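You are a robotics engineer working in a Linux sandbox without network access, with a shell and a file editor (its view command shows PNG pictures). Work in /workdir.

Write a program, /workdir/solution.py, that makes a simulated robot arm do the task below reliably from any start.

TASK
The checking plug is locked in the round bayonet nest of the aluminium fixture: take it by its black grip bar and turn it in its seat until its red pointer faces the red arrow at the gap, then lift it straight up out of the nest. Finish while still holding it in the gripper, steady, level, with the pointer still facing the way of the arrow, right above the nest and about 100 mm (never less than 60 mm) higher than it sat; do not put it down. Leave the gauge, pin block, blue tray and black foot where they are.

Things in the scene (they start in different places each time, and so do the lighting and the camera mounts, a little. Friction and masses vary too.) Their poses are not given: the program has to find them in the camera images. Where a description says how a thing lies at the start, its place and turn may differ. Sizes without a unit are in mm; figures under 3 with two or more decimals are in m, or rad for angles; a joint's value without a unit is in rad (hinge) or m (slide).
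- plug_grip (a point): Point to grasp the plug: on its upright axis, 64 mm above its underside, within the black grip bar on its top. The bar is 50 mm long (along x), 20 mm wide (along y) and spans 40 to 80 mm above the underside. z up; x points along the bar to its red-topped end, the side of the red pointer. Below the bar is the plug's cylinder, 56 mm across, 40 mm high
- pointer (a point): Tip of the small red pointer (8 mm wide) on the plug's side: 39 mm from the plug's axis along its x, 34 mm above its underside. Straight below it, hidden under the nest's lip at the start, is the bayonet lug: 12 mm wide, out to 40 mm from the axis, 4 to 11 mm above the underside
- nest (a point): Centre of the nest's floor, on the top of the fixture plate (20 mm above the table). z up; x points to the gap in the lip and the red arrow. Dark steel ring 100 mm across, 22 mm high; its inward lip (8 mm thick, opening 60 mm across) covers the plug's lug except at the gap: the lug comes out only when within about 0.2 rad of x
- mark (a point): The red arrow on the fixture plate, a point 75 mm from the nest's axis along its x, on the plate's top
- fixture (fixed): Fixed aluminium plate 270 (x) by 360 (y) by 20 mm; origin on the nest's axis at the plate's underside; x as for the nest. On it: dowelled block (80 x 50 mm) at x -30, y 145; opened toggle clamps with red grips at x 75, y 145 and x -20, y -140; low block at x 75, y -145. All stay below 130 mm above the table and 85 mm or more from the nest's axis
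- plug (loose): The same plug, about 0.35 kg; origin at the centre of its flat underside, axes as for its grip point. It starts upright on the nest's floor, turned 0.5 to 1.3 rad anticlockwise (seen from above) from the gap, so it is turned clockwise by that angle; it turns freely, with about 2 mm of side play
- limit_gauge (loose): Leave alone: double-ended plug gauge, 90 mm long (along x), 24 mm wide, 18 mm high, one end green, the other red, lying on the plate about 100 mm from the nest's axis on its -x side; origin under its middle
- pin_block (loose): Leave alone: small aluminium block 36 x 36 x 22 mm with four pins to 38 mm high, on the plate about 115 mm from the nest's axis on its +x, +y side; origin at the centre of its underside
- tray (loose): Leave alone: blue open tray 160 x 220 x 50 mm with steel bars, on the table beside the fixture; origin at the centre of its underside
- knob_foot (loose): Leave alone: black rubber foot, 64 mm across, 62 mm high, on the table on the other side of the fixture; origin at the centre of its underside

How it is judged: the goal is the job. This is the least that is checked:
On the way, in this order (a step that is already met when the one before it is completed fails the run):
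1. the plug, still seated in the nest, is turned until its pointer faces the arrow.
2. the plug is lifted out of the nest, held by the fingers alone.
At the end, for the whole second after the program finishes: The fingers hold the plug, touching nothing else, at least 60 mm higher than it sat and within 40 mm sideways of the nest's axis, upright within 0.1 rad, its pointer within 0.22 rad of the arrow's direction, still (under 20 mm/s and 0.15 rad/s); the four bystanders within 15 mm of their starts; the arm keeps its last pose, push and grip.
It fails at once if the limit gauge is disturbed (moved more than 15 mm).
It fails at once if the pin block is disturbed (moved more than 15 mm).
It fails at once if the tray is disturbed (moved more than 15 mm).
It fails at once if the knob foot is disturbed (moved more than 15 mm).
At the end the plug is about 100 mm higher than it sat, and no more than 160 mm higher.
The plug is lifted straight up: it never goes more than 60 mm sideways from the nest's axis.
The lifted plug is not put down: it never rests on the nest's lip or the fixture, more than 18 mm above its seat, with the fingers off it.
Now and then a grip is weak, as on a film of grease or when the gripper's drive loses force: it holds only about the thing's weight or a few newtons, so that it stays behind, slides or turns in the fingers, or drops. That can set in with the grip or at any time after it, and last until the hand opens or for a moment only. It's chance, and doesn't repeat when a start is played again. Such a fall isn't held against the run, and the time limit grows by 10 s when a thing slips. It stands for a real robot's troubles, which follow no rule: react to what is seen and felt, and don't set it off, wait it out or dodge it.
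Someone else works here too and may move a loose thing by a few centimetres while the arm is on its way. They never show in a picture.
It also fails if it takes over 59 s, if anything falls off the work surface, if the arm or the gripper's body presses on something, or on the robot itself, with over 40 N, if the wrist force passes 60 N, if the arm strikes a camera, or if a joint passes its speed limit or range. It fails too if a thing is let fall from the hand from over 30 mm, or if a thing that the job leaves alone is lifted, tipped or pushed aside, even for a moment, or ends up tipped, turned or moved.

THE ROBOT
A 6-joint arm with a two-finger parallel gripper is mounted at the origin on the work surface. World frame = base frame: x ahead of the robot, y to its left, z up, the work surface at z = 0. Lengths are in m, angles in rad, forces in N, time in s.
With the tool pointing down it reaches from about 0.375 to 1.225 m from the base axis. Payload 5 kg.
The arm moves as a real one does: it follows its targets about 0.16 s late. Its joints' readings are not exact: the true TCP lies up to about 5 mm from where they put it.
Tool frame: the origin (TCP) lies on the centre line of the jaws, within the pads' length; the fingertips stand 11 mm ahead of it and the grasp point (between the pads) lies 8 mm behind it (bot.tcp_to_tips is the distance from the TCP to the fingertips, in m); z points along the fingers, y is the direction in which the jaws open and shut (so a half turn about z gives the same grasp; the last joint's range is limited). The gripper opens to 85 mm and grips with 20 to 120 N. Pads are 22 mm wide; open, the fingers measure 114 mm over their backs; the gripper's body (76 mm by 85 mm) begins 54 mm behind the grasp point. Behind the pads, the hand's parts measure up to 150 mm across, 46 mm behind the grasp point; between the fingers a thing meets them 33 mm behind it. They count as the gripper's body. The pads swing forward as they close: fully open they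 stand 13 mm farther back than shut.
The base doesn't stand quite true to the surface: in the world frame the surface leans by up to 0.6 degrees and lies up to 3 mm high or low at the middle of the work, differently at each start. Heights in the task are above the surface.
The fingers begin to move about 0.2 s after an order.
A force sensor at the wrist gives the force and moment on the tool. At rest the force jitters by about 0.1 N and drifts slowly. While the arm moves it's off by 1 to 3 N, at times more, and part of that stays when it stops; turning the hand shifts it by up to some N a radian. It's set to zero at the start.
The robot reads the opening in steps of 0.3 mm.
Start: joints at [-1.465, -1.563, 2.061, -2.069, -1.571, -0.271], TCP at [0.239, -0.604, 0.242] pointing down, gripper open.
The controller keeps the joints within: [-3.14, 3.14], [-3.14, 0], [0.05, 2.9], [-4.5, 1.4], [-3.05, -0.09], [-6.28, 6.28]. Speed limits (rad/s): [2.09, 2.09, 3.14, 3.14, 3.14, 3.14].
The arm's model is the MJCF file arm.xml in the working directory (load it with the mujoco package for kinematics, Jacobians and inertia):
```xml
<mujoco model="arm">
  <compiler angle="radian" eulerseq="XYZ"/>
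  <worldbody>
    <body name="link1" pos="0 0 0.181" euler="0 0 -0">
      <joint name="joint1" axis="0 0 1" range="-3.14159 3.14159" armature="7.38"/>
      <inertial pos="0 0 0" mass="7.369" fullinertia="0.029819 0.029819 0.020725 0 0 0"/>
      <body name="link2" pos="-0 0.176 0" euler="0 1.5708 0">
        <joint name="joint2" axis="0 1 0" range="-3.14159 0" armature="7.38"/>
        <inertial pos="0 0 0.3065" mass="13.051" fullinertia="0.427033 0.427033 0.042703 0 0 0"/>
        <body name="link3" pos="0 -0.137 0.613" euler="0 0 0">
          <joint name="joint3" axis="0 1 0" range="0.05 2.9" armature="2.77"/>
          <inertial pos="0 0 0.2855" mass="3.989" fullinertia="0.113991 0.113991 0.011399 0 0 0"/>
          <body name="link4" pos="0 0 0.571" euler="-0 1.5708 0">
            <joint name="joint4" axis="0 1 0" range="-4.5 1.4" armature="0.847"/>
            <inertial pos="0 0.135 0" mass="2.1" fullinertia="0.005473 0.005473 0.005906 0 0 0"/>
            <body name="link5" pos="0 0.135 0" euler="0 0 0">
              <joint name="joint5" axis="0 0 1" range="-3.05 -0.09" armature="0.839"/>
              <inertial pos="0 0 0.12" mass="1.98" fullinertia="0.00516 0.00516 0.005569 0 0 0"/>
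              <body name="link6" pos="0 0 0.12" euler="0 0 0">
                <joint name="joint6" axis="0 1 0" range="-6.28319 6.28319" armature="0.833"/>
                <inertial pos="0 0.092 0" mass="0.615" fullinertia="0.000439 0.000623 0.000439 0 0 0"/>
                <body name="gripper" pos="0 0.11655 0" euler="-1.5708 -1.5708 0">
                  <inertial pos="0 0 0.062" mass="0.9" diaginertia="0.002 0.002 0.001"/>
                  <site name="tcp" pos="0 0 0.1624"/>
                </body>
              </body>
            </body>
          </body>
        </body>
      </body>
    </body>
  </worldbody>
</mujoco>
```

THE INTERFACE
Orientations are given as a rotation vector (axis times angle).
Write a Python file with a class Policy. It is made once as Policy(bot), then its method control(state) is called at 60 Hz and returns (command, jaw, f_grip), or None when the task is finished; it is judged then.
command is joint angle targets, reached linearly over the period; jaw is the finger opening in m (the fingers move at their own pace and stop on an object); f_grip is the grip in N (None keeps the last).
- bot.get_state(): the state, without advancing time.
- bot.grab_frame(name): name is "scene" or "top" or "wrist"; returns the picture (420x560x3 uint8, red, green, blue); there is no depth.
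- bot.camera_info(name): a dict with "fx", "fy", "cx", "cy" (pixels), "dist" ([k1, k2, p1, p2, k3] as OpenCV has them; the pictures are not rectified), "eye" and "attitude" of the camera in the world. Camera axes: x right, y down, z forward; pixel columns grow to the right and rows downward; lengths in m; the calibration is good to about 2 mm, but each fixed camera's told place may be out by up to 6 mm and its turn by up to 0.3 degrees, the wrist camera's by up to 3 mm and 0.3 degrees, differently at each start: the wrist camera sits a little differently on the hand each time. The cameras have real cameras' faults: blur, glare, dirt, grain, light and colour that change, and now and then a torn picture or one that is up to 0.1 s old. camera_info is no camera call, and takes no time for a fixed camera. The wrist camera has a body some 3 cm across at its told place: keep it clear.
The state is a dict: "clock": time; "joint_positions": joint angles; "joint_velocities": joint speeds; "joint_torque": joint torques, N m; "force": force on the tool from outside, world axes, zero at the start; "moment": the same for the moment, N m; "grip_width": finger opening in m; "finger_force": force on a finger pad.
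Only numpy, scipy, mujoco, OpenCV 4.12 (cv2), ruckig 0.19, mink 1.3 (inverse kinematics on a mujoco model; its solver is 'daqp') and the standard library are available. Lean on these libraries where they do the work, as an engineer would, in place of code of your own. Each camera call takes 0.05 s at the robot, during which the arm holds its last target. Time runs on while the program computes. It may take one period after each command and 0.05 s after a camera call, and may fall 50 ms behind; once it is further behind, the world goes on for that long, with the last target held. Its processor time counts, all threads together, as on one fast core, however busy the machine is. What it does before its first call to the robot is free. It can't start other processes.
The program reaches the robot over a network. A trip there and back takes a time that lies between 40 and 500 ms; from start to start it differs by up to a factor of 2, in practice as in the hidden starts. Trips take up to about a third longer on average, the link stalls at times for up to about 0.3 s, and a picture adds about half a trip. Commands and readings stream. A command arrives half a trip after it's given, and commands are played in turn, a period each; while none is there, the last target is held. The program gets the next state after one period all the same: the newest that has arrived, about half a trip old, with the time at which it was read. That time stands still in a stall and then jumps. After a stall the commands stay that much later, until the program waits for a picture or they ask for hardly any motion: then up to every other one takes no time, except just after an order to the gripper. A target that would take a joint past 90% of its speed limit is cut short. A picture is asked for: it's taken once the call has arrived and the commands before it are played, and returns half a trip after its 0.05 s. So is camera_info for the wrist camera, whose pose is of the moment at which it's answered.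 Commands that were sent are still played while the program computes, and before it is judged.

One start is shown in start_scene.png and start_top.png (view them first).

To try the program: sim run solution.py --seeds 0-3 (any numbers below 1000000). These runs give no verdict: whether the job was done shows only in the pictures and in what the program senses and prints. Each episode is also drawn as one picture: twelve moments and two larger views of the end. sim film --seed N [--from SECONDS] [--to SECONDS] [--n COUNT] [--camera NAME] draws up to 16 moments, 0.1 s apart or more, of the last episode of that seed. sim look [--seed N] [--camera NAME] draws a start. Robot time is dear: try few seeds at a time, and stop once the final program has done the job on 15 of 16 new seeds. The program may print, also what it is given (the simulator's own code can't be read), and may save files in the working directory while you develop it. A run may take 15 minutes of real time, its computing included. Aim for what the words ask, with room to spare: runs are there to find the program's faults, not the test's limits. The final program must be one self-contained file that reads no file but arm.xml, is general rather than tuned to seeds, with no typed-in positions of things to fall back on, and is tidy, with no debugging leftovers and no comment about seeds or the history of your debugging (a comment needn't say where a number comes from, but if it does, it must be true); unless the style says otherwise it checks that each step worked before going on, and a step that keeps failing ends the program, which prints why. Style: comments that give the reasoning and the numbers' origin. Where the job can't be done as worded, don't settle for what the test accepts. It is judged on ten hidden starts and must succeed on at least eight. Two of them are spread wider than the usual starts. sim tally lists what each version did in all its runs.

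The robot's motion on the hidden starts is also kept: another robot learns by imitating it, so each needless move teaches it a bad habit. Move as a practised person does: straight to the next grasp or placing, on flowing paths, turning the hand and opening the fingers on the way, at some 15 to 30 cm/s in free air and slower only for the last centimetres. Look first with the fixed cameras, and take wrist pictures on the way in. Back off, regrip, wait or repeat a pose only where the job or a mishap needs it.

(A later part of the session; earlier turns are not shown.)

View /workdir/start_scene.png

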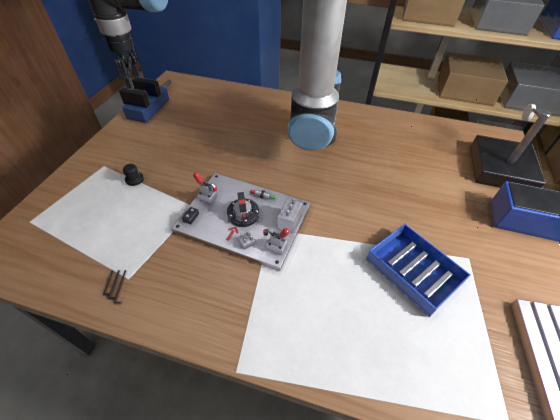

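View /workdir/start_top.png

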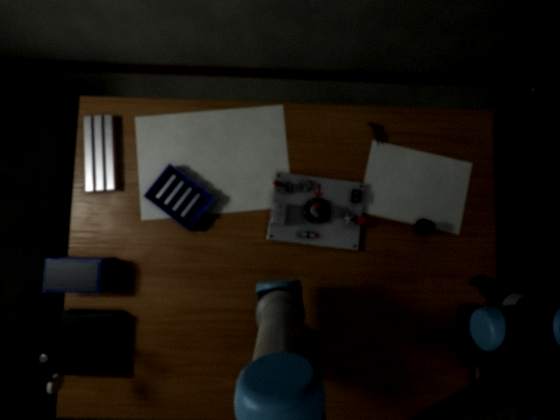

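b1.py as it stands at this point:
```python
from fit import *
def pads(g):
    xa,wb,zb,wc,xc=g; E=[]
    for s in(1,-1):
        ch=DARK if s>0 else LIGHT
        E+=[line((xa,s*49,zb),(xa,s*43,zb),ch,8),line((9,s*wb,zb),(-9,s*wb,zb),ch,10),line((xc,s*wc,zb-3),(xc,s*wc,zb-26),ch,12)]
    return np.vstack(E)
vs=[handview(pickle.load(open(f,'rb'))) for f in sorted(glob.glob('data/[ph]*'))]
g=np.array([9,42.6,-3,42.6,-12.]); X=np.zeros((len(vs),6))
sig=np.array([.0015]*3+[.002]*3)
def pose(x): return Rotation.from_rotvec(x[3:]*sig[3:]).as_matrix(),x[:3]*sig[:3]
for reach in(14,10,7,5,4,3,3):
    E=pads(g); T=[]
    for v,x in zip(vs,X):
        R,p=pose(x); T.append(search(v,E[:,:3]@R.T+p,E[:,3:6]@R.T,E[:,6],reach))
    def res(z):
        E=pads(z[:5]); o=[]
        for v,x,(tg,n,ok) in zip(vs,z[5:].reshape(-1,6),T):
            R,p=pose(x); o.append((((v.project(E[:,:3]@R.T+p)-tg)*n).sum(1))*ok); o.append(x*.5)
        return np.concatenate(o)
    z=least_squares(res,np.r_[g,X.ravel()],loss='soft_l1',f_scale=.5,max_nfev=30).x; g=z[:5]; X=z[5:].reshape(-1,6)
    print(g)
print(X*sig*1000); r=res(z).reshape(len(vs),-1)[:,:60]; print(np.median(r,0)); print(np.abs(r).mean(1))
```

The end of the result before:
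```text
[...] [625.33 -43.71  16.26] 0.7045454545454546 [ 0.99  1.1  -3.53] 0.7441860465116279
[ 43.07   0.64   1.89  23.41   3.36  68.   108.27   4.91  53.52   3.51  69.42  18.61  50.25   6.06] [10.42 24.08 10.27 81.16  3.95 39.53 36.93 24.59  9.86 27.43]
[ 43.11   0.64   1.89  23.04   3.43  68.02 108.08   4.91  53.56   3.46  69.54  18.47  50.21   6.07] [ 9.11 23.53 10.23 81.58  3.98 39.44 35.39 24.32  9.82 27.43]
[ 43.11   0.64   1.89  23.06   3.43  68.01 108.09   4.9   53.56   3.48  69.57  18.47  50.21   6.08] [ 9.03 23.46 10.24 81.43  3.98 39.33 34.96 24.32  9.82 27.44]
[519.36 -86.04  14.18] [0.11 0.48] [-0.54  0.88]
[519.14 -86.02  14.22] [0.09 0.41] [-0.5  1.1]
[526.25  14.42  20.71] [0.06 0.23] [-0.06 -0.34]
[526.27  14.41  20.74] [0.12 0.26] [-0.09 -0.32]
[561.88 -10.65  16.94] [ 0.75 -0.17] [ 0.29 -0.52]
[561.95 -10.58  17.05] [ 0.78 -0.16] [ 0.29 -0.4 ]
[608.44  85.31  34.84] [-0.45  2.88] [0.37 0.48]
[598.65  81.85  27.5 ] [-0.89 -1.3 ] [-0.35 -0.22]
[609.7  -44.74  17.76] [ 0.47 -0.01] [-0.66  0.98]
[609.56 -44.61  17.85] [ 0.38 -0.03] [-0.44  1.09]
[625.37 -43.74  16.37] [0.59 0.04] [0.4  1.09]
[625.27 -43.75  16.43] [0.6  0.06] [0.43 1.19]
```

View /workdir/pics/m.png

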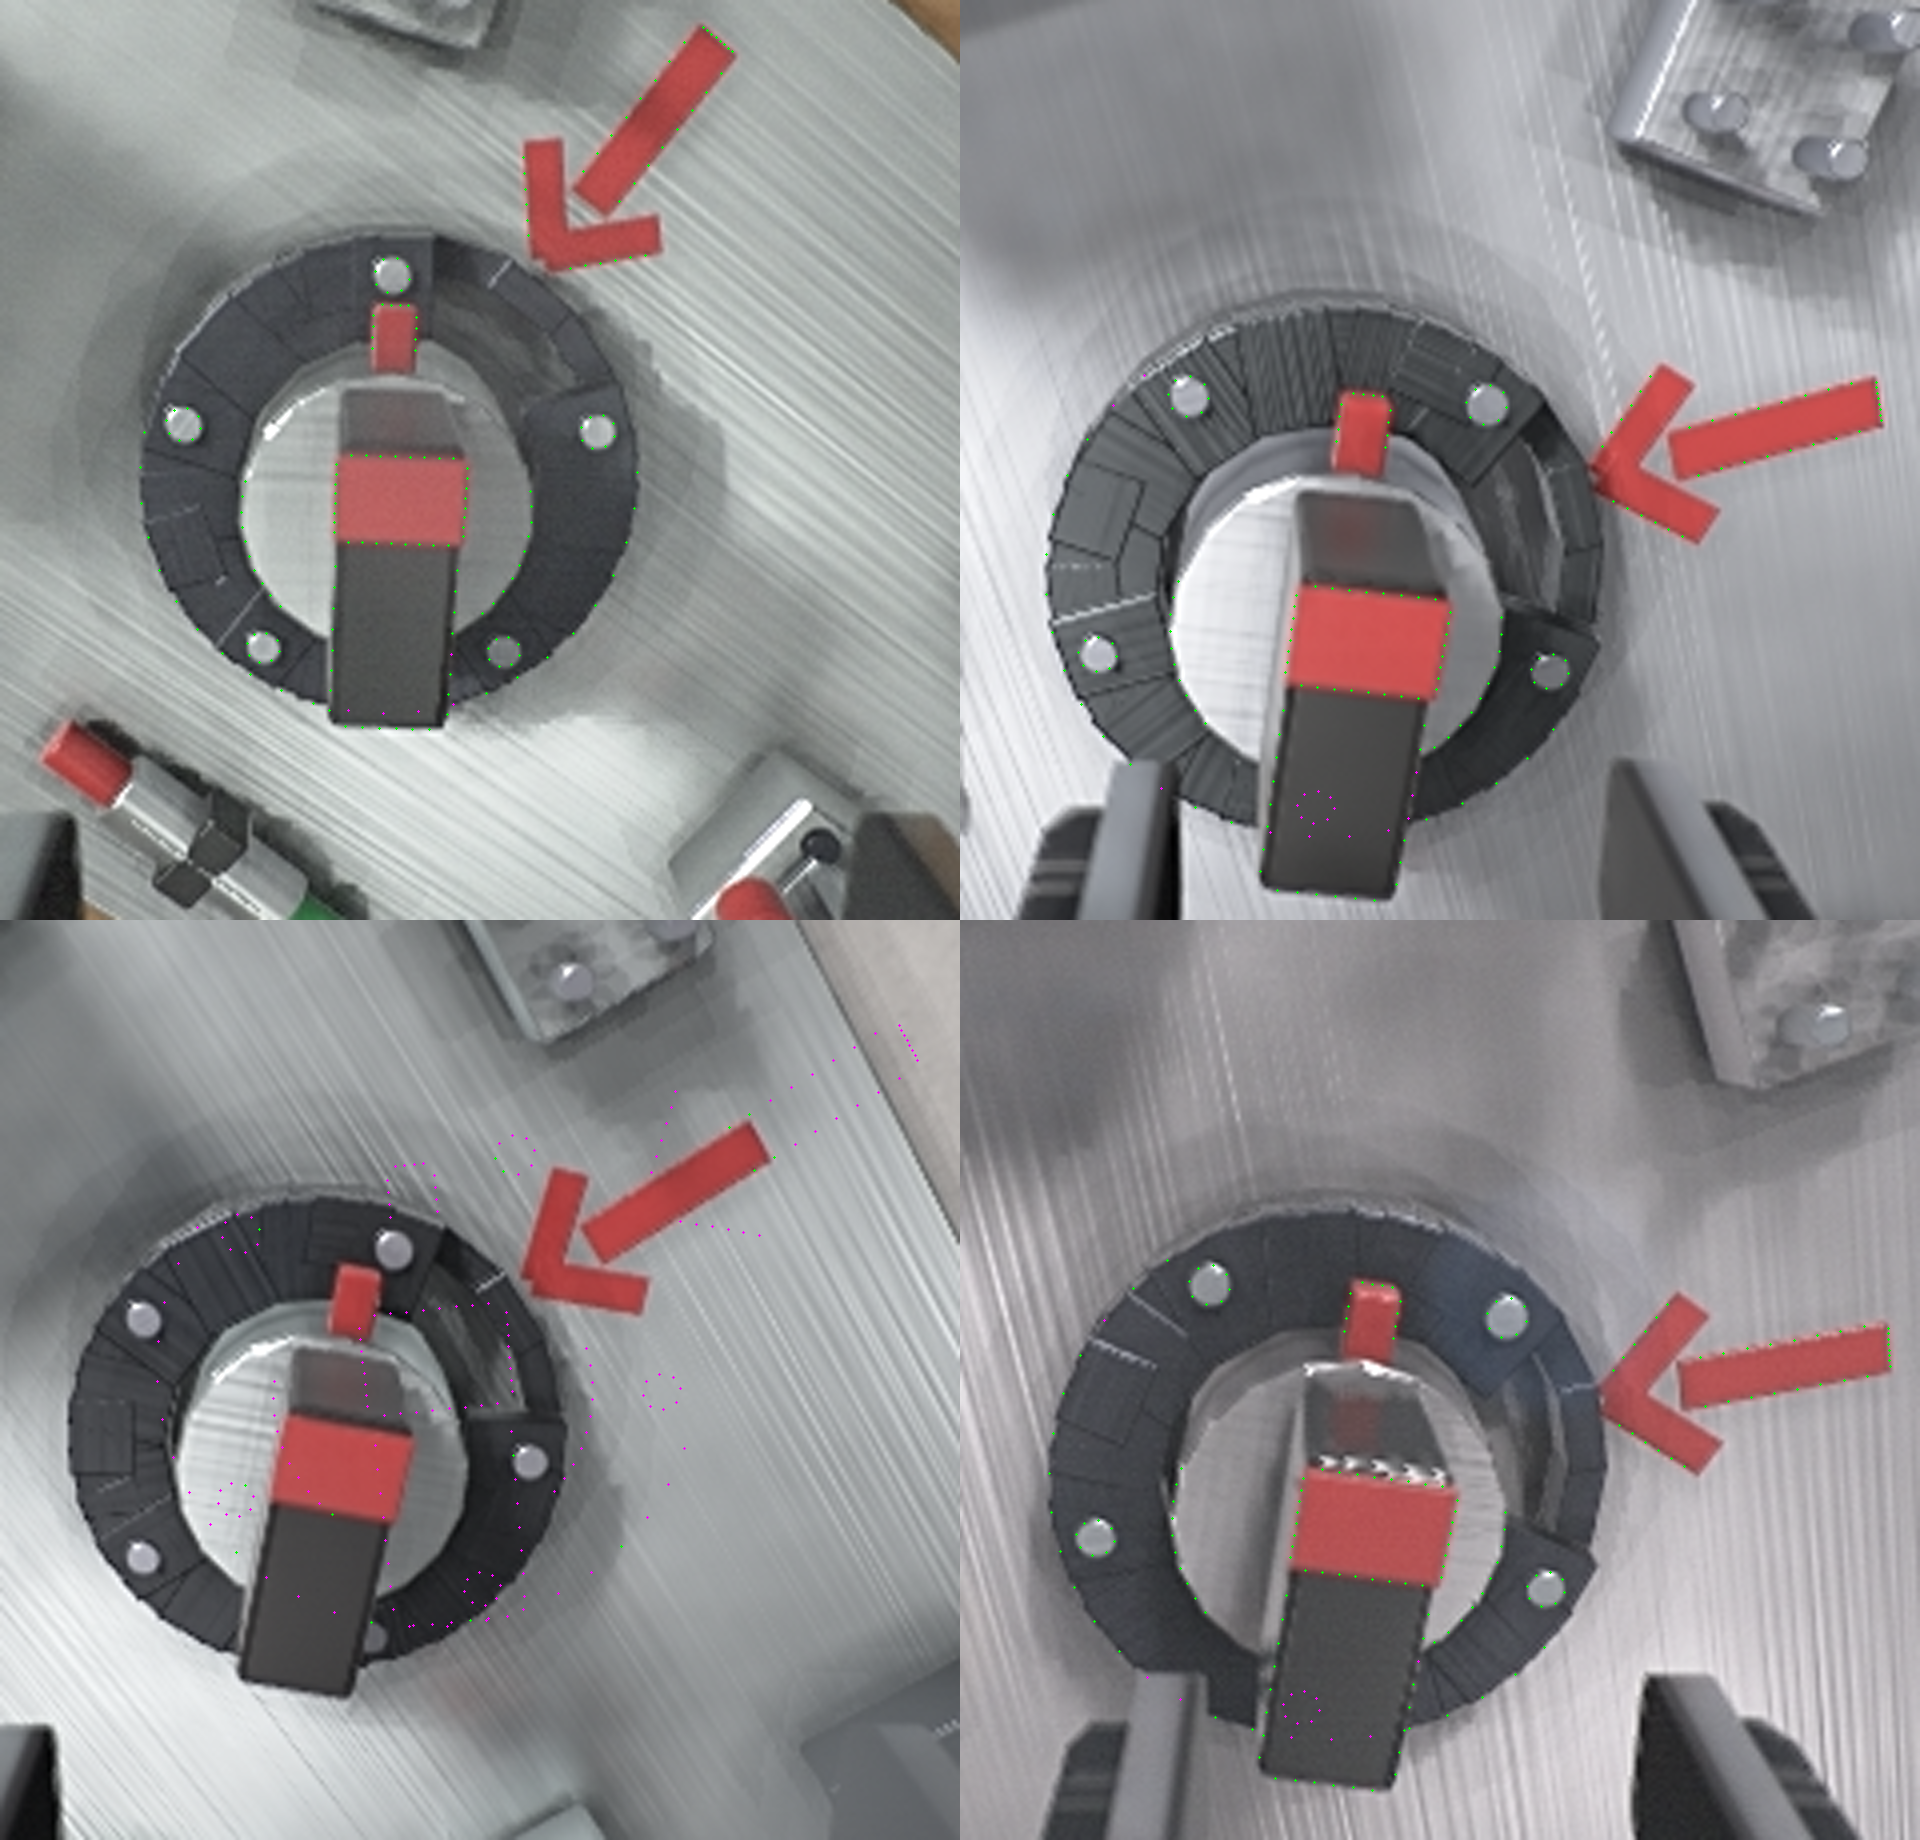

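```bash
cd /workdir; cat > solution.py <<'E'
"""Turn the checking plug to the gap of its bayonet nest and lift it out.

The fixed cameras find the fixture to about a centimetre. The plug has only 2 mm of side play,
so nest and plug are measured again in one wrist picture on the way in. That picture is relative
to the hand, which cancels the arm's own 5 mm error; the camera's mount error is removed by
looking at the finger pads. Grip and turn are checked by touch, the lift by touch and sight.

Poses are 4x4 matrices in m. The shapes of the things are written in mm.
"""
from typing import NamedTuple

import cv2
import mink
import mujoco
import numpy as np
from ruckig import InputParameter, OutputParameter, Result, Ruckig, Synchronization
from scipy.ndimage import map_coordinates, maximum_filter
from scipy.optimize import least_squares
from scipy.spatial.transform import Rotation

DT = 1 / 60
MM = 1e-3

# From the task's description.
PLATE_TOP = 20 * MM
RING_HEIGHT = 22 * MM
BAR_WIDTH = 20 * MM
GRIP_HEIGHT = 56 * MM   # TCP over the plug's underside: the grasp point, 8 mm behind it, is at 64
LIFT = 100 * MM
TIME_LIMIT = 59.0

LOOK_HEIGHT = 135 * MM  # TCP over the plate: the fingertips pass 15 mm or more over the clamps
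JAW_READY = 50 * MM     # 15 mm free on each side of the bar, and the ring stays in view
JAW_SLACK = 2.5 * MM    # a bar 0.11 rad askew between 22 mm pads opens the jaws by this much
GRIP_FORCE = 40.0       # holds the 3.4 N plug many times over
BUMP_FORCE = 20.0       # far above weight plus sensor error (7 N), half of what is allowed
ATTEMPTS = 5


class Mishap(Exception):
    """A step did not work, but another attempt may."""


class Failure(Exception):
    """The job cannot go on."""


# ---------------------------------------------------------------- poses

def pose(position=(0, 0, 0), yaw=0.0, pitch=0.0, roll=0.0):
    T = np.eye(4)
    T[:3, :3] = Rotation.from_euler("ZYX", [yaw, pitch, roll]).as_matrix()
    T[:3, 3] = position
    return T


def coordinates(T):
    """x, y, z, yaw, pitch, roll of a pose."""
    return np.r_[T[:3, 3], Rotation.from_matrix(T[:3, :3]).as_euler("ZYX")]


def up(height):
    return pose((0, 0, height))


def between(A, B):
    """Pose B in the frame of pose A."""
    return np.linalg.solve(A, B)


def apply(T, points):
    return points @ T[:3, :3].T + T[:3, 3]


def yaw_of(T):
    return np.arctan2(T[1, 0], T[0, 0])


def tilt_of(T):
    return np.arccos(np.clip(T[2, 2], -1, 1))


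def sideways(T):
    return np.hypot(T[0, 3], T[1, 3])


# The "hand" frame is the tool frame with z up, so that it is parallel to a plug that it holds.
# Its x (the camera's side) goes to the pointer's end of the bar: the camera then sees the pointer.
FLIP = pose(roll=np.pi)


# ---------------------------------------------------------------- what things look like

# An edge is a row: point (3), direction (3), and what lies to its left as seen from above.
LIGHT, DARK, RED = range(3)


def line(a, b, left, count):
    a, b = np.array(a, float), np.array(b, float)
    points = np.linspace(a, b, count + 2)[1:-1]
    direction = (b - a) / np.linalg.norm(b - a)
    return np.c_[points * MM, np.tile(direction, (count, 1)), np.full(count, left)]


def path(corners, z, left, count):
    return np.vstack([line((*a, z), (*b, z), left, count) for a, b in zip(corners, corners[1:])])


def arc(centre, radius, inside, count, start=0.0, end=2 * np.pi):
    a = start + (end - start) * (np.arange(count) + 0.5) / count
    points = np.array(centre) + radius * np.c_[np.cos(a), np.sin(a), 0 * a]
    return np.c_[points * MM, -np.sin(a), np.cos(a), 0 * a, np.full(count, inside)]


def patch(xs, ys, z):
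    return np.array([(x, y, z) for x in xs for y in ys]) * MM


# Sizes that the task does not give (screws, arrow, red cap) and the visible outlines of rounded
# edges were measured by fitting these outlines to a set of wrist pictures.
NEST_EDGES = np.vstack(
    [arc((43.1 * np.cos(a), 43.1 * np.sin(a), 23), 3.4, LIGHT, 8)      # screws on the ring
     for a in (0.64, 1.89, np.pi, -1.89, -0.64)]
    + [arc((x, y, 0.5), 6.1, DARK, 8) for x in (-120, 120) for y in (-165, 165)]  # plate's bolts
    + [arc((0, 0, 22), 50.2, DARK, 24, 2.0, 5.2),                      # ring, far from the camera
       path([(68, -4.9), (108, -4.9), (108, 4.9), (68, 4.9)], 0.3, RED, 8),       # arrow's shaft
       line((69.6, 18.5, 0.3), (53.6, 3.5, 0.3), RED, 6),                         # and head
       line((53.6, -3.5, 0.3), (69.6, -18.5, 0.3), RED, 6)])
PLUG_EDGES = np.vstack([
    path([(9, -10.2), (23.5, -10.2), (23.5, 10.2), (9, 10.2), (9, -10.2)], 81.4, RED, 8),  # cap
    path([(29, -4), (39.3, -4), (39.3, 4), (29, 4)], 35, RED, 4),                       # pointer
    path([(8, 9.8), (-24.3, 9.8), (-24.3, -9.8), (8, -9.8)], 80, DARK, 7),              # bar
    arc((0, 0, 40), 27.4, LIGHT, 10, 1.3, 2.4),                                         # cylinder
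    arc((0, 0, 40), 27.4, LIGHT, 10, -2.4, -1.3)])
PAD_EDGES = np.vstack([  # the fully open pads, in the hand frame
    edge for side, left in ((-1, DARK), (1, LIGHT)) for edge in (
        line((7.8, side * 49, 2.8), (7.8, side * 43, 2.8), left, 8),
        line((9, side * 42.5, 2.8), (-9, side * 42.5, 2.8), left, 10),
        line((-11.1, side * 42, 5.8), (-11.1, side * 42, 28.8), left, 12))])

# Patches for the coarse search: channel, where it is high, where it is low, weight.
ARROW_PATCHES = [
    ("redness", patch(range(58, 106, 6), [0], 0), patch([78, 90, 102], [-13, 13], 0), 5.0),
    ("shade", patch([60, 75, 90], [-105], 0), patch([63, 87], [-150, -140], 15), 0.3)]  # low block
PLUG_PATCHES = [
    ("redness", patch([12, 21], [-7, 0, 7], 81),
     np.vstack([patch([4, 29], [-5, 5], 81), patch([16], [-15, 15], 81)]), 1.0),
    ("redness", patch([31, 36], [0], 35), patch([34], [-9, 9], 35), 0.7)]


# ---------------------------------------------------------------- seeing

class Fit(NamedTuple):
    pose: np.ndarray
    support: float  # share of the outline found within a pixel; a wrong pose gets about 0.3

    @property
    def good(self):
        return self.support > 0.55


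class View:
    """A picture, and the pose of the camera that took it."""

    def __init__(self, picture, info, camera):
        self.info, self.camera = info, camera
        smooth = cv2.GaussianBlur(picture.astype(np.float32), (0, 0), 0.8)
        r, g, b = cv2.split(smooth)
        grey = (r + g + b) / 3
        # Ratios for patches, to be free of the lighting. Wood has r - g near g - b: not red.
        self.shade = np.log(grey + 8)
        self.redness = (r - g - np.abs(g - b)) / (3 * grey + 30)
        # Linear values for edges, so that blur does not shift them.
        self.edge_channels = {LIGHT: grey, DARK: -grey, RED: r - (g + b) / 2}

    def project(self, points):
        """Pixels of points in an array of any shape, with OpenCV's model of the lens."""
        c = (points - self.camera[:3, 3]) @ self.camera[:3, :3]
        x, y = c[..., 0] / c[..., 2], c[..., 1] / c[..., 2]
        k1, k2, p1, p2, k3 = self.info["dist"]
        r2 = np.minimum(x * x + y * y, 1.3)  # the polynomial folds back outside the picture
        k = 1 + r2 * (k1 + r2 * (k2 + r2 * k3))
        u = x * k + 2 * p1 * x * y + p2 * (r2 + 2 * x * x)
        v = y * k + 2 * p2 * x * y + p1 * (r2 + 2 * y * y)
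        return np.stack([self.info["fx"] * u + self.info["cx"],
                         self.info["fy"] * v + self.info["cy"]], -1)

    @staticmethod
    def read(channel, pixels):
        return map_coordinates(channel, [pixels[..., 1], pixels[..., 0]], order=1, mode="nearest")

    def sample(self, name, points):
        return self.read(getattr(self, name), self.project(points))

    def find_edges(self, edges, T, reach):
        """Steepest step of the right kind within `reach` pixels across each expected edge."""
        pixels = self.project(apply(T, edges[:, :3]))
        along = self.project(apply(T, edges[:, :3] + 0.1 * MM * edges[:, 3:6])) - pixels
        normal = np.c_[along[:, 1], -along[:, 0]] / np.linalg.norm(along, axis=1)[:, None]
        steps = np.arange(-reach - 1, reach + 1.1, 0.5)
        scan = pixels[:, None] + steps[:, None] * normal[:, None]
        profile = np.empty(scan.shape[:2])
        for kind, channel in self.edge_channels.items():
            rows = edges[:, 6] == kind
            profile[rows] = self.read(channel, scan[rows])
        slope = np.gradient(profile, 0.5, axis=1)
        peak = slope[:, 2:-2].argmax(1) + 2
        before, top, after = (slope[np.arange(len(edges)), peak + k] for k in (-1, 0, 1))
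        offset = steps[peak] + 0.25 * (before - after) / np.minimum(before - 2 * top + after, -1e-6)
        inside = ((pixels > 3) & (pixels < np.array(self.shade.shape[::-1]) - 4)).all(1)
        found = inside & (top >= before) & (top >= after) & (top > 2.5)  # above the grain
        return pixels + offset[:, None] * normal, normal, found, inside

    def fit(self, edges, guess, spread, reaches=(6, 4, 3, 2)):
        """Pose that lays the outline on the picture. `spread` is how far the guess may be out:
        in x, y, z and in turn about x, y, z."""
        def moved(x):
            step = np.eye(4)
            step[:3, 3] = (x * spread)[:3]
            step[:3, :3] = Rotation.from_rotvec((x * spread)[3:]).as_matrix()
            return guess @ step

        def misses(x):
            return ((self.project(apply(moved(x), edges[:, :3])) - target) * normal).sum(1)

        x = np.zeros(6)
        for reach in reaches:
            target, normal, found, inside = self.find_edges(edges, moved(x), reach)
            x = least_squares(lambda x: np.r_[misses(x)[found], 0.5 * x], x, loss="soft_l1",
                              f_scale=reach / 6, max_nfev=6).x
        support = (found & (np.abs(misses(x)) < 1)).sum() / max(inside.sum(), len(edges) / 2)
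        return Fit(moved(x), support)


def spread(across, height, tilt, turn):
    return np.array([across, across, height, tilt, tilt, turn])


def camera_pose(info):
    T = pose(info["eye"])
    T[:3, :3] = Rotation.from_rotvec(info["attitude"]).as_matrix()
    return T


def offsets(reach, step, heights=(0,)):
    across = np.arange(-reach, reach + step / 2, step)
    return patch(across, across, 0)[:, None] + patch([0], [0], 1) * np.array(heights)[:, None]


def search(views, patches, frame, shifts, yaws):
    """Best score and pose of the patches among all shifts and yaws, both given in `frame`."""
    shifts = shifts.reshape(-1, 3)
    turns = Rotation.from_rotvec(np.outer(yaws, [0, 0, 1])).as_matrix()
    score = np.zeros((len(shifts), len(yaws)))
    for name, high, low, weight in patches:
        for points, sign in ((high, 1), (low, -1)):
            placed = apply(frame, np.einsum("aij,pj->api", turns, points) + shifts[:, None, None])
            for view in views:
                score += sign * weight * view.sample(name, placed).mean(-1) / len(views)
    i, j = np.unravel_index(score.argmax(), score.shape)
    return score[i, j], frame @ pose(shifts[i], yaws[j])


def find_fixture(views, xs, ys):
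    """Rough pose of the nest on the grid xs by ys: a dark ring on a light plate, with a red
    arrow beside it. Returns None if there is none."""
    step = xs[1] - xs[0]
    X, Y = np.meshgrid(xs, ys)
    plane = np.stack([X, Y, np.full_like(X, PLATE_TOP + 0.8 * RING_HEIGHT)], -1)
    half = int(80 * MM / step)
    radius = np.hypot(*np.mgrid[-half:half + 1, -half:half + 1]) * step / MM
    ring, plate = (radius > 34) & (radius < 48), (radius > 56) & (radius < 74)
    kernel = np.float32(plate / plate.sum() - ring / ring.sum())
    contrast = np.mean([cv2.filter2D(v.sample("shade", plane), -1, kernel) for v in views], 0)
    peaks = np.flatnonzero(contrast == maximum_filter(contrast, half))
    best, nest = 0.08, None
    for i in peaks[np.argsort(-contrast.flat[peaks])[:5]]:
        arrow, T = search(views, ARROW_PATCHES, pose((X.flat[i], Y.flat[i], PLATE_TOP)),
                          offsets(0, 1), np.arange(-np.pi, np.pi, 0.02))
        if max(arrow, 0) * contrast.flat[i] > best:
            best, nest = arrow * contrast.flat[i], T
    return nest


def measure_nest(view, guess):
    """The nest in a wrist picture, or None."""
    near = np.arange(-120, 121, 2) * MM
    rough = find_fixture([view], guess[0, 3] + near, guess[1, 3] + near)
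    if rough is None:
        return None
    # Tilt: the table's 0.6 degrees plus the camera's 0.3 is 0.016 rad at most.
    nest = view.fit(NEST_EDGES, rough, spread(5 * MM, 5 * MM, 0.008, 0.05), (8, 6, 4, 3, 2))
    return nest.pose if nest.good else None


def measure_plug(view, frame, reach, heights, yaws):
    """The plug in a wrist picture, looked for around `frame` (reach, heights in mm), or None."""
    _, rough = search([view], PLUG_PATCHES, frame, offsets(reach, 3, heights), yaws)
    # Fit about the middle of the bar's top, which the search has placed best.
    edges = PLUG_EDGES - np.r_[0, 0, 80 * MM, 0, 0, 0, 0]
    plug = view.fit(edges, rough @ up(80 * MM), spread(4 * MM, 8 * MM, 0.08, 0.1), (7, 5, 4, 3, 2))
    return plug.pose @ up(-80 * MM) if plug.good else None


def is_seated(nest, plug):
    seat = between(nest, plug)
    return sideways(seat) < 6 * MM and abs(seat[2, 3]) < 5 * MM and tilt_of(seat) < 0.08


# ---------------------------------------------------------------- moving

class Arm:
    """Jerk-limited straight moves of the hand frame, turned into joint targets."""

    def __init__(self):
        model = mujoco.MjModel.from_xml_path("arm.xml")
        self.target, self.reading = mink.Configuration(model), mink.Configuration(model)
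        self.task = mink.FrameTask("tcp", "site", position_cost=1.0, orientation_cost=0.3)
        self.limits = [mink.ConfigurationLimit(model)]
        self.planner, self.now, self.next = Ruckig(6, DT), InputParameter(6), OutputParameter(6)
        self.now.synchronization = Synchronization.Phase
        self.now.max_acceleration = [0.7] * 3 + [4.0] * 3
        self.now.max_jerk = [4.0] * 3 + [25.0] * 3

    def hand_at(self, joints):
        self.reading.update(joints)
        return self.reading.get_transform_frame_to_world("tcp", "site").as_matrix() @ FLIP

    def start_at(self, joints):
        self.target.update(joints)
        self.now.current_position = coordinates(self.hand_at(joints))

    @property
    def commanded(self):
        x = self.now.current_position
        return pose(x[:3], *x[3:])

    def follow(self):
        """Joint targets, one a period, until the planner's goal is reached."""
        result = Result.Working
        while result == Result.Working:
            result = self.planner.update(self.now, self.next)
            self.next.pass_to_input(self.now)
            self.task.set_target(mink.SE3.from_matrix(self.commanded @ FLIP))
            for _ in range(2):
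                step = mink.solve_ik(self.target, [self.task], DT, "daqp", 1e-9, limits=self.limits)
                self.target.integrate_inplace(step, DT)
            yield

    def move(self, goal, speed, rising=0.0):
        """Go to `goal`; pass through it upwards at `rising` m/s if that is given."""
        x, here = coordinates(goal), np.array(self.now.current_position)
        x[3] = (x[3] + np.pi / 2) % (2 * np.pi) - np.pi / 2 if x[3] < -2.2 else x[3]
        self.now.target_position = x
        self.now.target_velocity = np.r_[rising * goal[:3, 2], 0, 0, 0]
        self.now.max_velocity = [speed] * 3 + [1.2] * 3
        yield from self.follow()

    def stop(self):
        """Brake to rest from whatever motion there is."""
        velocity = np.array(self.now.current_velocity)
        self.now.target_position = np.array(self.now.current_position) + 0.15 * velocity
        self.now.target_velocity = [0.0] * 6
        yield from self.follow()


# ---------------------------------------------------------------- the job

class Policy:
    """The steps are generators that yield once per control period."""

    def __init__(self, bot):
        self.bot, self.arm = bot, Arm()
        self.state = self.jaw = self.lens = self.mount = None
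        self.steps = self.job()

    def control(self, state):
        self.state = state
        try:
            next(self.steps)
        except StopIteration:
            return None
        except Failure as reason:
            print(f"Gave up: {reason}")
            return None
        return self.arm.target.q.copy(), self.jaw, GRIP_FORCE

    def job(self):
        self.arm.start_at(self.state["joint_positions"])
        nest, plug = self.survey()
        self.jaw = JAW_READY
        yield from self.arm.move(pose(nest[:3, 3], yaw_of(plug)) @ up(LOOK_HEIGHT), 0.26)
        for _ in range(ATTEMPTS):
            nest, plug = yield from self.look(nest)
            try:
                yield from self.grasp(plug)
                grip = yield from self.turn(nest, plug)
                yield from self.lift(nest, grip)
                yield from self.confirm(nest, grip)
                print("Done: the plug is held above the nest, its pointer along the arrow.")
                return
            except Mishap as mishap:
                print(f"{self.state['clock']:.1f} s: {mishap}")
                yield from self.let_go(nest)
        raise Failure(f"the plug was not lifted in {ATTEMPTS} attempts")

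    # -- senses

    @property
    def hand(self):
        return self.arm.hand_at(self.state["joint_positions"])

    def wait(self, seconds):
        for _ in range(round(seconds / DT)):
            yield

    def until(self, condition, seconds, complaint):
        for _ in range(round(seconds / DT)):
            if condition():
                return
            yield
        raise Mishap(complaint)

    def watch(self, motion, *checks):
        for _ in motion:
            yield
            for check in checks:
                check()

    def check_clear(self):
        if np.linalg.norm(self.state["force"]) > BUMP_FORCE:
            raise Mishap("the hand met resistance")

    def holding(self):
        return (abs(self.state["grip_width"] - BAR_WIDTH) < JAW_SLACK
                and self.state["finger_force"] > GRIP_FORCE / 2)

    def check_held(self):
        if self.state["grip_width"] < BAR_WIDTH / 2:
            raise Mishap("the plug slipped out of the fingers")

    def wrist_view(self):
        picture = self.bot.grab_frame("wrist")
        self.state = self.bot.get_state()
        return View(picture, self.lens, self.hand @ self.mount)

    # -- steps

    def survey(self):
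        """Before moving: rough poses of nest and plug, and the wrist camera's true mount."""
        self.calibrate()
        for _ in range(3):
            views = []
            for name in ("scene", "top"):
                info = self.bot.camera_info(name)
                views.append(View(self.bot.grab_frame(name), info, camera_pose(info)))
            nest = find_fixture(views, np.arange(0.3, 1.0, 4 * MM), np.arange(-0.5, 0.5, 4 * MM))
            if nest is not None:
                # The plug starts 0.5 to 1.3 rad round. Only the scene camera resolves its pointer.
                _, plug = search(views[:1], PLUG_PATCHES, nest, offsets(9, 3),
                                 np.arange(0.3, 1.55, 0.05))
                return nest, plug
        raise Failure("the fixed cameras do not show the nest")

    def calibrate(self):
        self.lens = self.bot.camera_info("wrist")
        self.mount = between(self.hand, camera_pose(self.lens))
        for _ in range(3):
            view = View(self.bot.grab_frame("wrist"), self.lens, self.mount)
            # The mount is out by up to 3 mm and 0.3 degrees: some 10 pixels at the pads.
            pads = view.fit(PAD_EDGES, np.eye(4), spread(2 * MM, 2 * MM, 0.001, 0.002), (12, 8, 4, 2))
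            if pads.good:
                self.mount = between(pads.pose, self.mount)
                return
        print("The pads were not found in the wrist picture: using the camera's told mount.")

    def look(self, nest):
        """Measure nest and plug from above them."""
        for _ in range(4):
            yield from self.wait(0.25)  # the arm lags 0.16 s and a picture may be 0.1 s old
            view = self.wrist_view()
            seen = measure_nest(view, nest)
            if seen is None:
                continue
            nest = seen
            yaw = yaw_of(between(nest, self.hand))
            plug = measure_plug(view, nest, 6, [0], yaw + np.arange(-0.6, 0.61, 0.06))
            if plug is None:
                plug = measure_plug(view, nest, 39, [0, 22], np.arange(-np.pi, np.pi, 0.15))
            if plug is None:
                continue
            if is_seated(nest, plug):
                seat = between(nest, plug)
                plug = view.fit(PLUG_EDGES, nest @ pose(yaw=yaw_of(seat)),
                                spread(2 * MM, 0.1 * MM, 0.001, 0.05), (4, 3, 2)).pose
            return nest, plug
        raise Failure("the wrist camera does not show the plug upright at the nest")

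    def grasp(self, plug):
        yield from self.watch(self.arm.move(plug @ up(GRIP_HEIGHT), 0.16), self.check_clear)
        self.jaw = 0.0
        yield from self.until(self.holding, 3.0, "the fingers did not close on the bar")

    def turn(self, nest, plug):
        """Turn the pointer to the arrow. Returns the hand's pose over the nest."""
        grip = up(GRIP_HEIGHT)
        yield from self.watch(self.arm.move(nest @ grip, 0.05), self.check_clear, self.check_held)
        yield from self.until(
            lambda: self.holding() and abs(yaw_of(between(nest, self.hand))) < 0.08,
            1.5, "the plug did not turn with the hand")
        return grip

    def lift(self, nest, grip):
        checks = self.check_clear, self.check_held
        yield from self.watch(self.arm.move(nest @ up(RING_HEIGHT) @ grip, 0.07, rising=0.07), *checks)
        yield from self.watch(self.arm.move(nest @ up(LIFT) @ grip, 0.16), *checks)

    def confirm(self, nest, grip):
        yield from self.wait(0.25)
        view = self.wrist_view()

    def let_go(self, nest):
        yield from self.arm.stop()
        raise Failure("todo")
E
cat > devtail.py <<'E'

import pickle as _pk, time as _t
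_P=Policy
class _Bot:
    def __init__(s,b,log): s.b=b; s.log=log
    def __getattr__(s,k): return getattr(s.b,k)
    def grab_frame(s,n):
        im=s.b.grab_frame(n); s.log['pics'].append((n,im,s.b.get_state())); return im
    def camera_info(s,n):
        i=s.b.camera_info(n); s.log['info'][n]=i; return i
class Policy(_P):
    def __init__(s,bot):
        s.log={'pics':[],'info':{},'st':[],'looks':[]}; super().__init__(_Bot(bot,s.log))
    def look(s,*a):
        r=yield from super().look(*a); s.log['looks'].append(r); return r
    def control(s,st):
        r=super().control(st)
        s.log['st'].append((st,r))
        if r is None:
            s.log['mount']=s.mount; n='data/r%d.pkl'%(_t.time()*1000%1e10 if 0 else int(abs(s.log['info']['scene']['eye'][1])*1e7)); _pk.dump(s.log,open(n,'wb')); print(n)
        return r
E
cat > t1.py <<'E'
from solution import *
import pickle,glob,time
np.set_printoptions(precision=2,suppress=True,linewidth=160)
arm=Arm()
for f in sorted(glob.glob('data/[ph]*')):
    d=pickle.load(open(f,'rb')); t=time.time()
    mount=between(arm.hand_at(d['st']['joint_positions']),camera_pose(d['wrist_i']))
    pads=View(d['wrist'],d['wrist_i'],mount).fit(PAD_EDGES, np.eye(4), spread(2 * MM, 2 * MM, 0.001, 0.002), (12, 8, 4, 2))
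    mount=between(pads.pose,mount)
    views=[View(d[k],d[k+'_i'],camera_pose(d[k+'_i'])) for k in('scene','top')]
    nest = find_fixture(views, np.arange(0.3, 1.0, 4 * MM), np.arange(-0.5, 0.5, 4 * MM))
    _, plug = search(views[:1], PLUG_PATCHES, nest, offsets(9, 3),np.arange(0.3, 1.55, 0.05))
    print(f,pads.pose[:3,3]*1000,round(pads.support,2),coordinates(nest)*1000,round(yaw_of(between(nest,plug)),2),round(time.time()-t,2))
    for im,i,st,x in d.get('w',[]):
        t=time.time(); hand=arm.hand_at(st['joint_positions']); v=View(im,i,hand@mount); n=measure_nest(v,nest)
        p=measure_plug(v, n, 6, [0], yaw_of(between(n,hand)) + np.arange(-0.6, 0.61, 0.06)); t=time.time()-t
        p2=measure_plug(v, n, 39, [0, 22], np.arange(-np.pi, np.pi, 0.15))
        print('   ',coordinates(n)*1000,coordinates(between(n,p))*1000,p2 is not None and coordinates(between(n,p2))*1000,round(t,2))
E
python t1.py
```

```text
data/h520_-87.pkl [-1.78 -0.42 -0.82] 1.0 [ 520.    -88.     20.   -301.59    0.      0.  ] 0.65 0.34
    [ 520.88  -85.07   15.07 -321.99   -1.47   -7.93] [ -0.46   0.95   0.44 608.17   1.85  -0.15] [ -0.46   0.95   0.45 608.21   1.86  -0.09] 0.2
    [ 520.71  -85.04   15.05 -323.18   -2.98   -5.62] [ -0.86   0.66  -0.02 606.32   8.87  -1.68] [ -0.86   0.66  -0.03 606.3    8.86  -1.63] 0.12
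data/h532_12.pkl [1.44 0.68 1.43] 1.0 [ 528.     16.     20.   -241.59    0.      0.  ] 0.55 0.12
    [ 525.23   13.23   19.35 -219.      0.51   -3.2 ] [  0.24  -0.29   0.32 594.48  -2.15  -2.94] [  0.24  -0.29   0.32 594.52  -2.15  -2.93] 0.11
    [ 525.22   13.18   19.45 -219.44    3.75   -6.11] [  0.23  -0.25   0.13 592.74  -5.24  -2.12] [  0.23  -0.25   0.13 592.71  -5.25  -2.1 ] 0.13
data/h572_-7.pkl [-1.42  2.38 -1.7 ] 0.98 [ 568.    -12.     20.   -181.59    0.      0.  ] 1.15 0.11
    [ 564.68  -10.55   18.81 -239.42   12.58   -1.23] [   0.42   -0.26    0.22 1173.95   -3.23    0.31] [   0.42   -0.26    0.22 1173.99   -3.2     0.31] 0.1
    [ 564.74  -10.49   18.83 -239.91   13.56    0.15] [   0.42   -0.26    0.13 1172.69   -0.95   -1.23] [   0.43   -0.26    0.11 1172.72   -1.25   -1.24] 0.11
data/h600_76.pkl [-0.58  1.52 -0.04] 1.0 [588.    72.    20.   238.41   0.     0.  ] 0.75 0.09
    [583.23  75.06  17.25 211.24   7.72  -3.6 ] [  1.32   0.26   0.56 803.25  -3.    -1.46] [  1.32   0.26   0.56 803.19  -3.    -1.45] 0.09
    [582.94  75.12  17.29 210.04   6.52  -2.45] [  1.25   0.01   0.21 803.36   1.02  -1.54] [  1.25   0.01   0.21 803.37   1.02  -1.54] 0.12
data/h608_-43.pkl [ 0.42 -1.03  1.08] 1.0 [ 616.    -44.     20.   -161.59    0.      0.  ] 0.55 0.14
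    [ 608.95  -43.9    16.83 -158.76    7.69    0.07] [ -0.83   0.67  -0.45 503.93   2.97  -2.9 ] [ -0.84   0.67  -0.46 504.14   3.04  -2.83] 0.14
    [ 608.8   -43.76   16.89 -159.19    5.95    1.07] [ -0.46   0.85  -0.14 503.54   2.36  -3.32] [ -0.46   0.85  -0.14 503.55   2.36  -3.32] 0.14
data/h632_-39.pkl [ 0.37 -0.81  0.25] 0.98 [632.   -40.    20.   218.41   0.     0.  ] 1.2 0.11
    [624.52 -44.05  16.34 201.53   9.22   0.89] [   0.46    1.14   -0.07 1228.01   -1.43    1.  ] [   0.46    1.14   -0.07 1228.04   -1.44    0.99] 0.1
    [624.38 -44.07  16.37 201.27   9.96   1.07] [   0.63    1.37    0.03 1226.76   -2.34   -1.11] [   0.63    1.37    0.03 1226.78   -2.34   -1.11] 0.1
data/p0.pkl [-1.8  -0.05 -0.66] 1.0 [ 592.    -56.     20.   -301.59    0.      0.  ] 0.65 0.1
data/p1.pkl [-1.05 -0.5   0.82] 1.0 [ 560.   -128.     20.   -421.59    0.      0.  ] 1.2 0.1
data/p2.pkl [1.08 0.33 1.42] 1.0 [596.     4.    20.    98.41   0.     0.  ] 0.55 0.1
data/p3.pkl [-0.69  2.4   0.21] 0.95 [  532.    -404.      20.   -2141.59     0.       0.  ] 1.5 0.1
data/p4.pkl [ 1.06  0.42 -2.37] 1.0 [ 568.    -64.     20.   -321.59    0.      0.  ] 0.7 0.1
data/p5.pkl [ 2.43 -0.3  -1.71] 0.98 [ 520.     12.     20.   -141.59    0.      0.  ] 0.5 0.1
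data/p6.pkl [ 0.42 -0.4   1.69] 0.98 [532.   -52.    20.   -41.59   0.     0.  ] 0.8 0.09
data/p7.pkl [0.26 1.26 0.23] 1.0 [ 608.     -4.     20.   -181.59    0.      0.  ] 1.1 0.11
```

```bash
cd /workdir; python - <<'E'
s=open('solution.py').read()
s=s.replace("self.redness = (r - g - np.abs(g - b)) / (3 * grey + 30)","self.redness = np.maximum(r - g - np.abs(g - b), 0) / (3 * grey + 30)")
s=s.replace('''    best, nest = 0.08, None
''','''    angles = np.linspace(0, 2 * np.pi, 24, endpoint=False)
    spokes = np.c_[np.cos(angles), np.sin(angles), 0 * angles]
    best, nest = 0.08, None
''')
s=s.replace('''        arrow, T = search(views, ARROW_PATCHES, pose((X.flat[i], Y.flat[i], PLATE_TOP)),
                          offsets(0, 1), np.arange(-np.pi, np.pi, 0.02))
        if max(arrow, 0) * contrast.flat[i] > best:
            best, nest = arrow * contrast.flat[i], T
''','''        centre = plane.reshape(-1, 3)[i]
        # Other dark things are not round: take the contrast that three spokes in four reach.
        ringed = np.percentile(np.mean([v.sample("shade", centre + 66 * MM * spokes)
                                        - v.sample("shade", centre + 41 * MM * spokes)
                                        for v in views], 0), 25)
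        arrow, T = search(views, ARROW_PATCHES, pose((*centre[:2], PLATE_TOP)),
                          offsets(0, 1), np.arange(-np.pi, np.pi, 0.02))
        score = max(ringed, 0) * max(arrow, 0)
        if score > best:
            best, nest = score, T
''')
open('solution.py','w').write(s)
open('dbg.py','w').write(s.replace("        if score > best:","        print('%.2f*%.2f'%(ringed,arrow),end=' ')\n        if score > best:"))
E
sed 's/from solution/from dbg/' t1.py > t1d.py; python t1d.py | cut -c1-150
cat solution.py devtail.py > dev.py; sim run dev.py --seeds 14-17
```

```text
0.45*0.78 0.04*0.08 0.02*0.03 -0.00*0.04 0.05*0.05 data/h520_-87.pkl [-1.78 -0.42 -0.82] 1.0 [ 520.    -88.     20.   -301.59    0.      0.  ] 0.65 0.
0.68*1.49 -0.03*0.37 0.00*0.46 0.11*0.66 -0.03*0.42     [ 520.88  -85.07   15.07 -321.99   -1.47   -7.93] [ -0.46   0.95   0.44 608.17   1.85  -0.15] 
0.69*1.50 0.03*0.33 0.05*0.54 -0.02*0.36 0.06*0.89     [ 520.71  -85.04   15.05 -323.18   -2.98   -5.62] [ -0.86   0.66  -0.02 606.32   8.87  -1.68] [
0.71*0.84 0.02*0.14 0.09*0.15 0.00*0.12 0.04*0.36 data/h532_12.pkl [1.44 0.68 1.43] 1.0 [ 528.     16.     20.   -241.59    0.      0.  ] 0.55 0.1
0.67*1.62 -0.03*0.78 -0.06*0.17 -0.01*0.27 0.05*0.75     [ 525.23   13.23   19.35 -219.      0.51   -3.2 ] [  0.24  -0.29   0.32 594.48  -2.15  -2.94]
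0.73*1.62 0.03*0.44 -0.08*1.59 -0.04*0.45 -0.03*0.94     [ 525.22   13.18   19.45 -219.44    3.75   -6.11] [  0.22  -0.25   0.12 592.77  -5.25  -2.11]
0.71*0.92 -0.03*0.12 0.22*0.06 0.30*0.15 0.15*0.11 data/h572_-7.pkl [-1.42  2.38 -1.7 ] 0.98 [ 568.    -12.     20.   -181.59    0.      0.  ] 1.15 0.
0.70*1.66 0.07*0.19 -0.05*0.47 -0.03*0.35 -0.52*0.63     [ 564.68  -10.55   18.81 -239.42   12.58   -1.23] [   0.42   -0.26    0.22 1173.95   -3.23   
0.50*1.74 -0.04*0.63 -0.04*0.31 0.06*0.31 -0.05*0.81     [ 564.74  -10.49   18.83 -239.91   13.56    0.15] [   0.42   -0.26    0.13 1172.69   -0.95   
1.04*1.32 0.38*0.09 0.02*0.07 -0.00*0.14 -0.06*0.26 data/h600_76.pkl [-0.58  1.52 -0.04] 1.0 [588.    72.    20.   238.41   0.     0.  ] 0.75 0.1
0.72*1.60 -0.13*0.46 -0.08*0.43 -0.12*0.25 0.10*0.84     [583.23  75.06  17.25 211.24   7.72  -3.6 ] [  1.32   0.26   0.56 803.25  -3.    -1.46] [  1.
0.57*1.65 -0.11*0.50 -0.01*0.37 0.12*0.81 0.03*0.41     [582.94  75.12  17.29 210.04   6.52  -2.45] [  1.25   0.01   0.21 803.43   1.    -1.54] [  1.2
0.76*1.01 0.16*0.12 0.25*0.11 0.24*0.08 0.05*0.51 data/h608_-43.pkl [ 0.42 -1.03  1.08] 1.0 [ 616.    -44.     20.   -161.59    0.      0.  ] 0.55 0.1
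0.74*1.81 0.03*0.52 -0.10*0.18 -0.03*0.48 -0.12*0.39     [ 608.95  -43.9    16.83 -158.76    7.69    0.07] [ -0.83   0.67  -0.45 503.93   2.97  -2.9 ]
0.72*1.82 -0.02*0.44 -0.26*0.51 -0.01*0.54 -0.10*0.59     [ 608.8   -43.76   16.89 -159.19    5.95    1.07] [ -0.46   0.85  -0.14 503.54   2.36  -3.32
0.81*0.87 0.12*0.07 0.28*0.14 0.19*0.11 0.15*0.06 data/h632_-39.pkl [ 0.37 -0.81  0.25] 0.98 [632.   -40.    20.   218.41   0.     0.  ] 1.2 0.1
0.60*1.38 -0.00*0.28 -0.08*0.19 -0.22*0.34 0.11*0.58     [624.52 -44.05  16.34 201.53   9.22   0.89] [   0.47    1.15   -0.06 1228.26   -1.47    0.85]
0.59*1.30 -0.09*0.22 -0.10*0.40 0.10*0.54 0.07*0.33     [624.38 -44.07  16.37 201.27   9.96   1.07] [   0.63    1.37    0.03 1226.76   -2.34   -1.11] 
0.82*0.70 0.14*0.19 0.17*0.35 -0.14*0.14 0.01*0.05 data/p0.pkl [-1.8  -0.05 -0.66] 1.0 [ 592.    -56.     20.   -301.59    0.      0.  ] 0.65 0.1
0.65*0.69 0.14*0.14 -0.00*0.09 0.14*0.10 -0.02*0.31 data/p1.pkl [-1.05 -0.5   0.82] 1.0 [ 560.   -128.     20.   -421.59    0.      0.  ] 1.2 0.1
0.69*0.98 0.14*0.08 -0.00*0.05 -0.01*0.36 0.07*0.36 data/p2.pkl [1.08 0.33 1.42] 1.0 [596.     4.    20.    98.41   0.     0.  ] 0.55 0.1
0.54*0.53 0.12*0.14 0.22*0.12 0.11*0.07 -0.01*0.10 data/p3.pkl [-0.69  2.4   0.21] 0.95 [572.    76.    20.   278.41   0.     0.  ] 0.8 0.1
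0.78*1.01 0.35*0.24 0.12*0.16 0.13*0.10 0.28*0.17 data/p4.pkl [ 1.06  0.42 -2.37] 1.0 [ 568.    -64.     20.   -321.59    0.      0.  ] 0.7 0.1
0.70*0.83 0.15*0.09 -0.10*0.09 0.00*0.44 0.00*0.05 data/p5.pkl [ 2.43 -0.3  -1.71] 0.98 [ 520.     12.     20.   -141.59    0.      0.  ] 0.5 0.1
0.72*1.17 0.02*0.13 0.04*0.14 0.11*0.36 0.16*0.27 data/p6.pkl [ 0.42 -0.4   1.69] 0.98 [532.   -52.    20.   -41.59   0.     0.  ] 0.8 0.1
0.77*1.06 0.05*0.09 0.08*0.12 0.26*0.09 0.01*0.06 data/p7.pkl [0.26 1.26 0.23] 1.0 [ 608.     -4.     20.   -181.59    0.      0.  ] 1.1 0.1
seed 14: ran (10.82 s, 0.18 s of it while the program computed)
  peaks (forces smoothed over 0.04 s; joint_speed as a share of its limit): {'wrist_N': 5.81, 'joint_speed': 0.38}
  printed:
    Done: the plug is held above the nest, its pointer along the arrow.
    data/r1575798.pkl
seed 15: ran (12.25 s, 0.2 s of it while the program computed)
  peaks (forces smoothed over 0.04 s; joint_speed as a share of its limit): {'wrist_N': 6.39, 'joint_speed': 0.37}
  printed:
    Done: the plug is held above the nest, its pointer along the arrow.
    data/r1341522.pkl
seed 16: ran (11.05 s, 0.19 s of it while the program computed)
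  peaks (forces smoothed over 0.04 s; joint_speed as a share of its limit): {'wrist_N': 6.08, 'joint_speed': 0.38}
  printed:
    Done: the plug is held above the nest, its pointer along the arrow.
    data/r1647374.pkl
seed 17: ran (11.89 s, 0.18 s of it while the program computed)
  peaks (forces smoothed over 0.04 s; joint_speed as a share of its limit): {'wrist_N': 6.6, 'joint_speed': 0.38}
  printed:
    Done: the plug is held above the nest, its pointer along the arrow.
    data/r1433713.pkl
seed 14 drawn, picture: /workdir/pics/film_18_14.png
seed 15 drawn, picture: /workdir/pics/film_18_15.png
seed 16 drawn, picture: /workdir/pics/film_18_16.png
seed 17 drawn, picture: /workdir/pics/film_18_17.png
4 run
```

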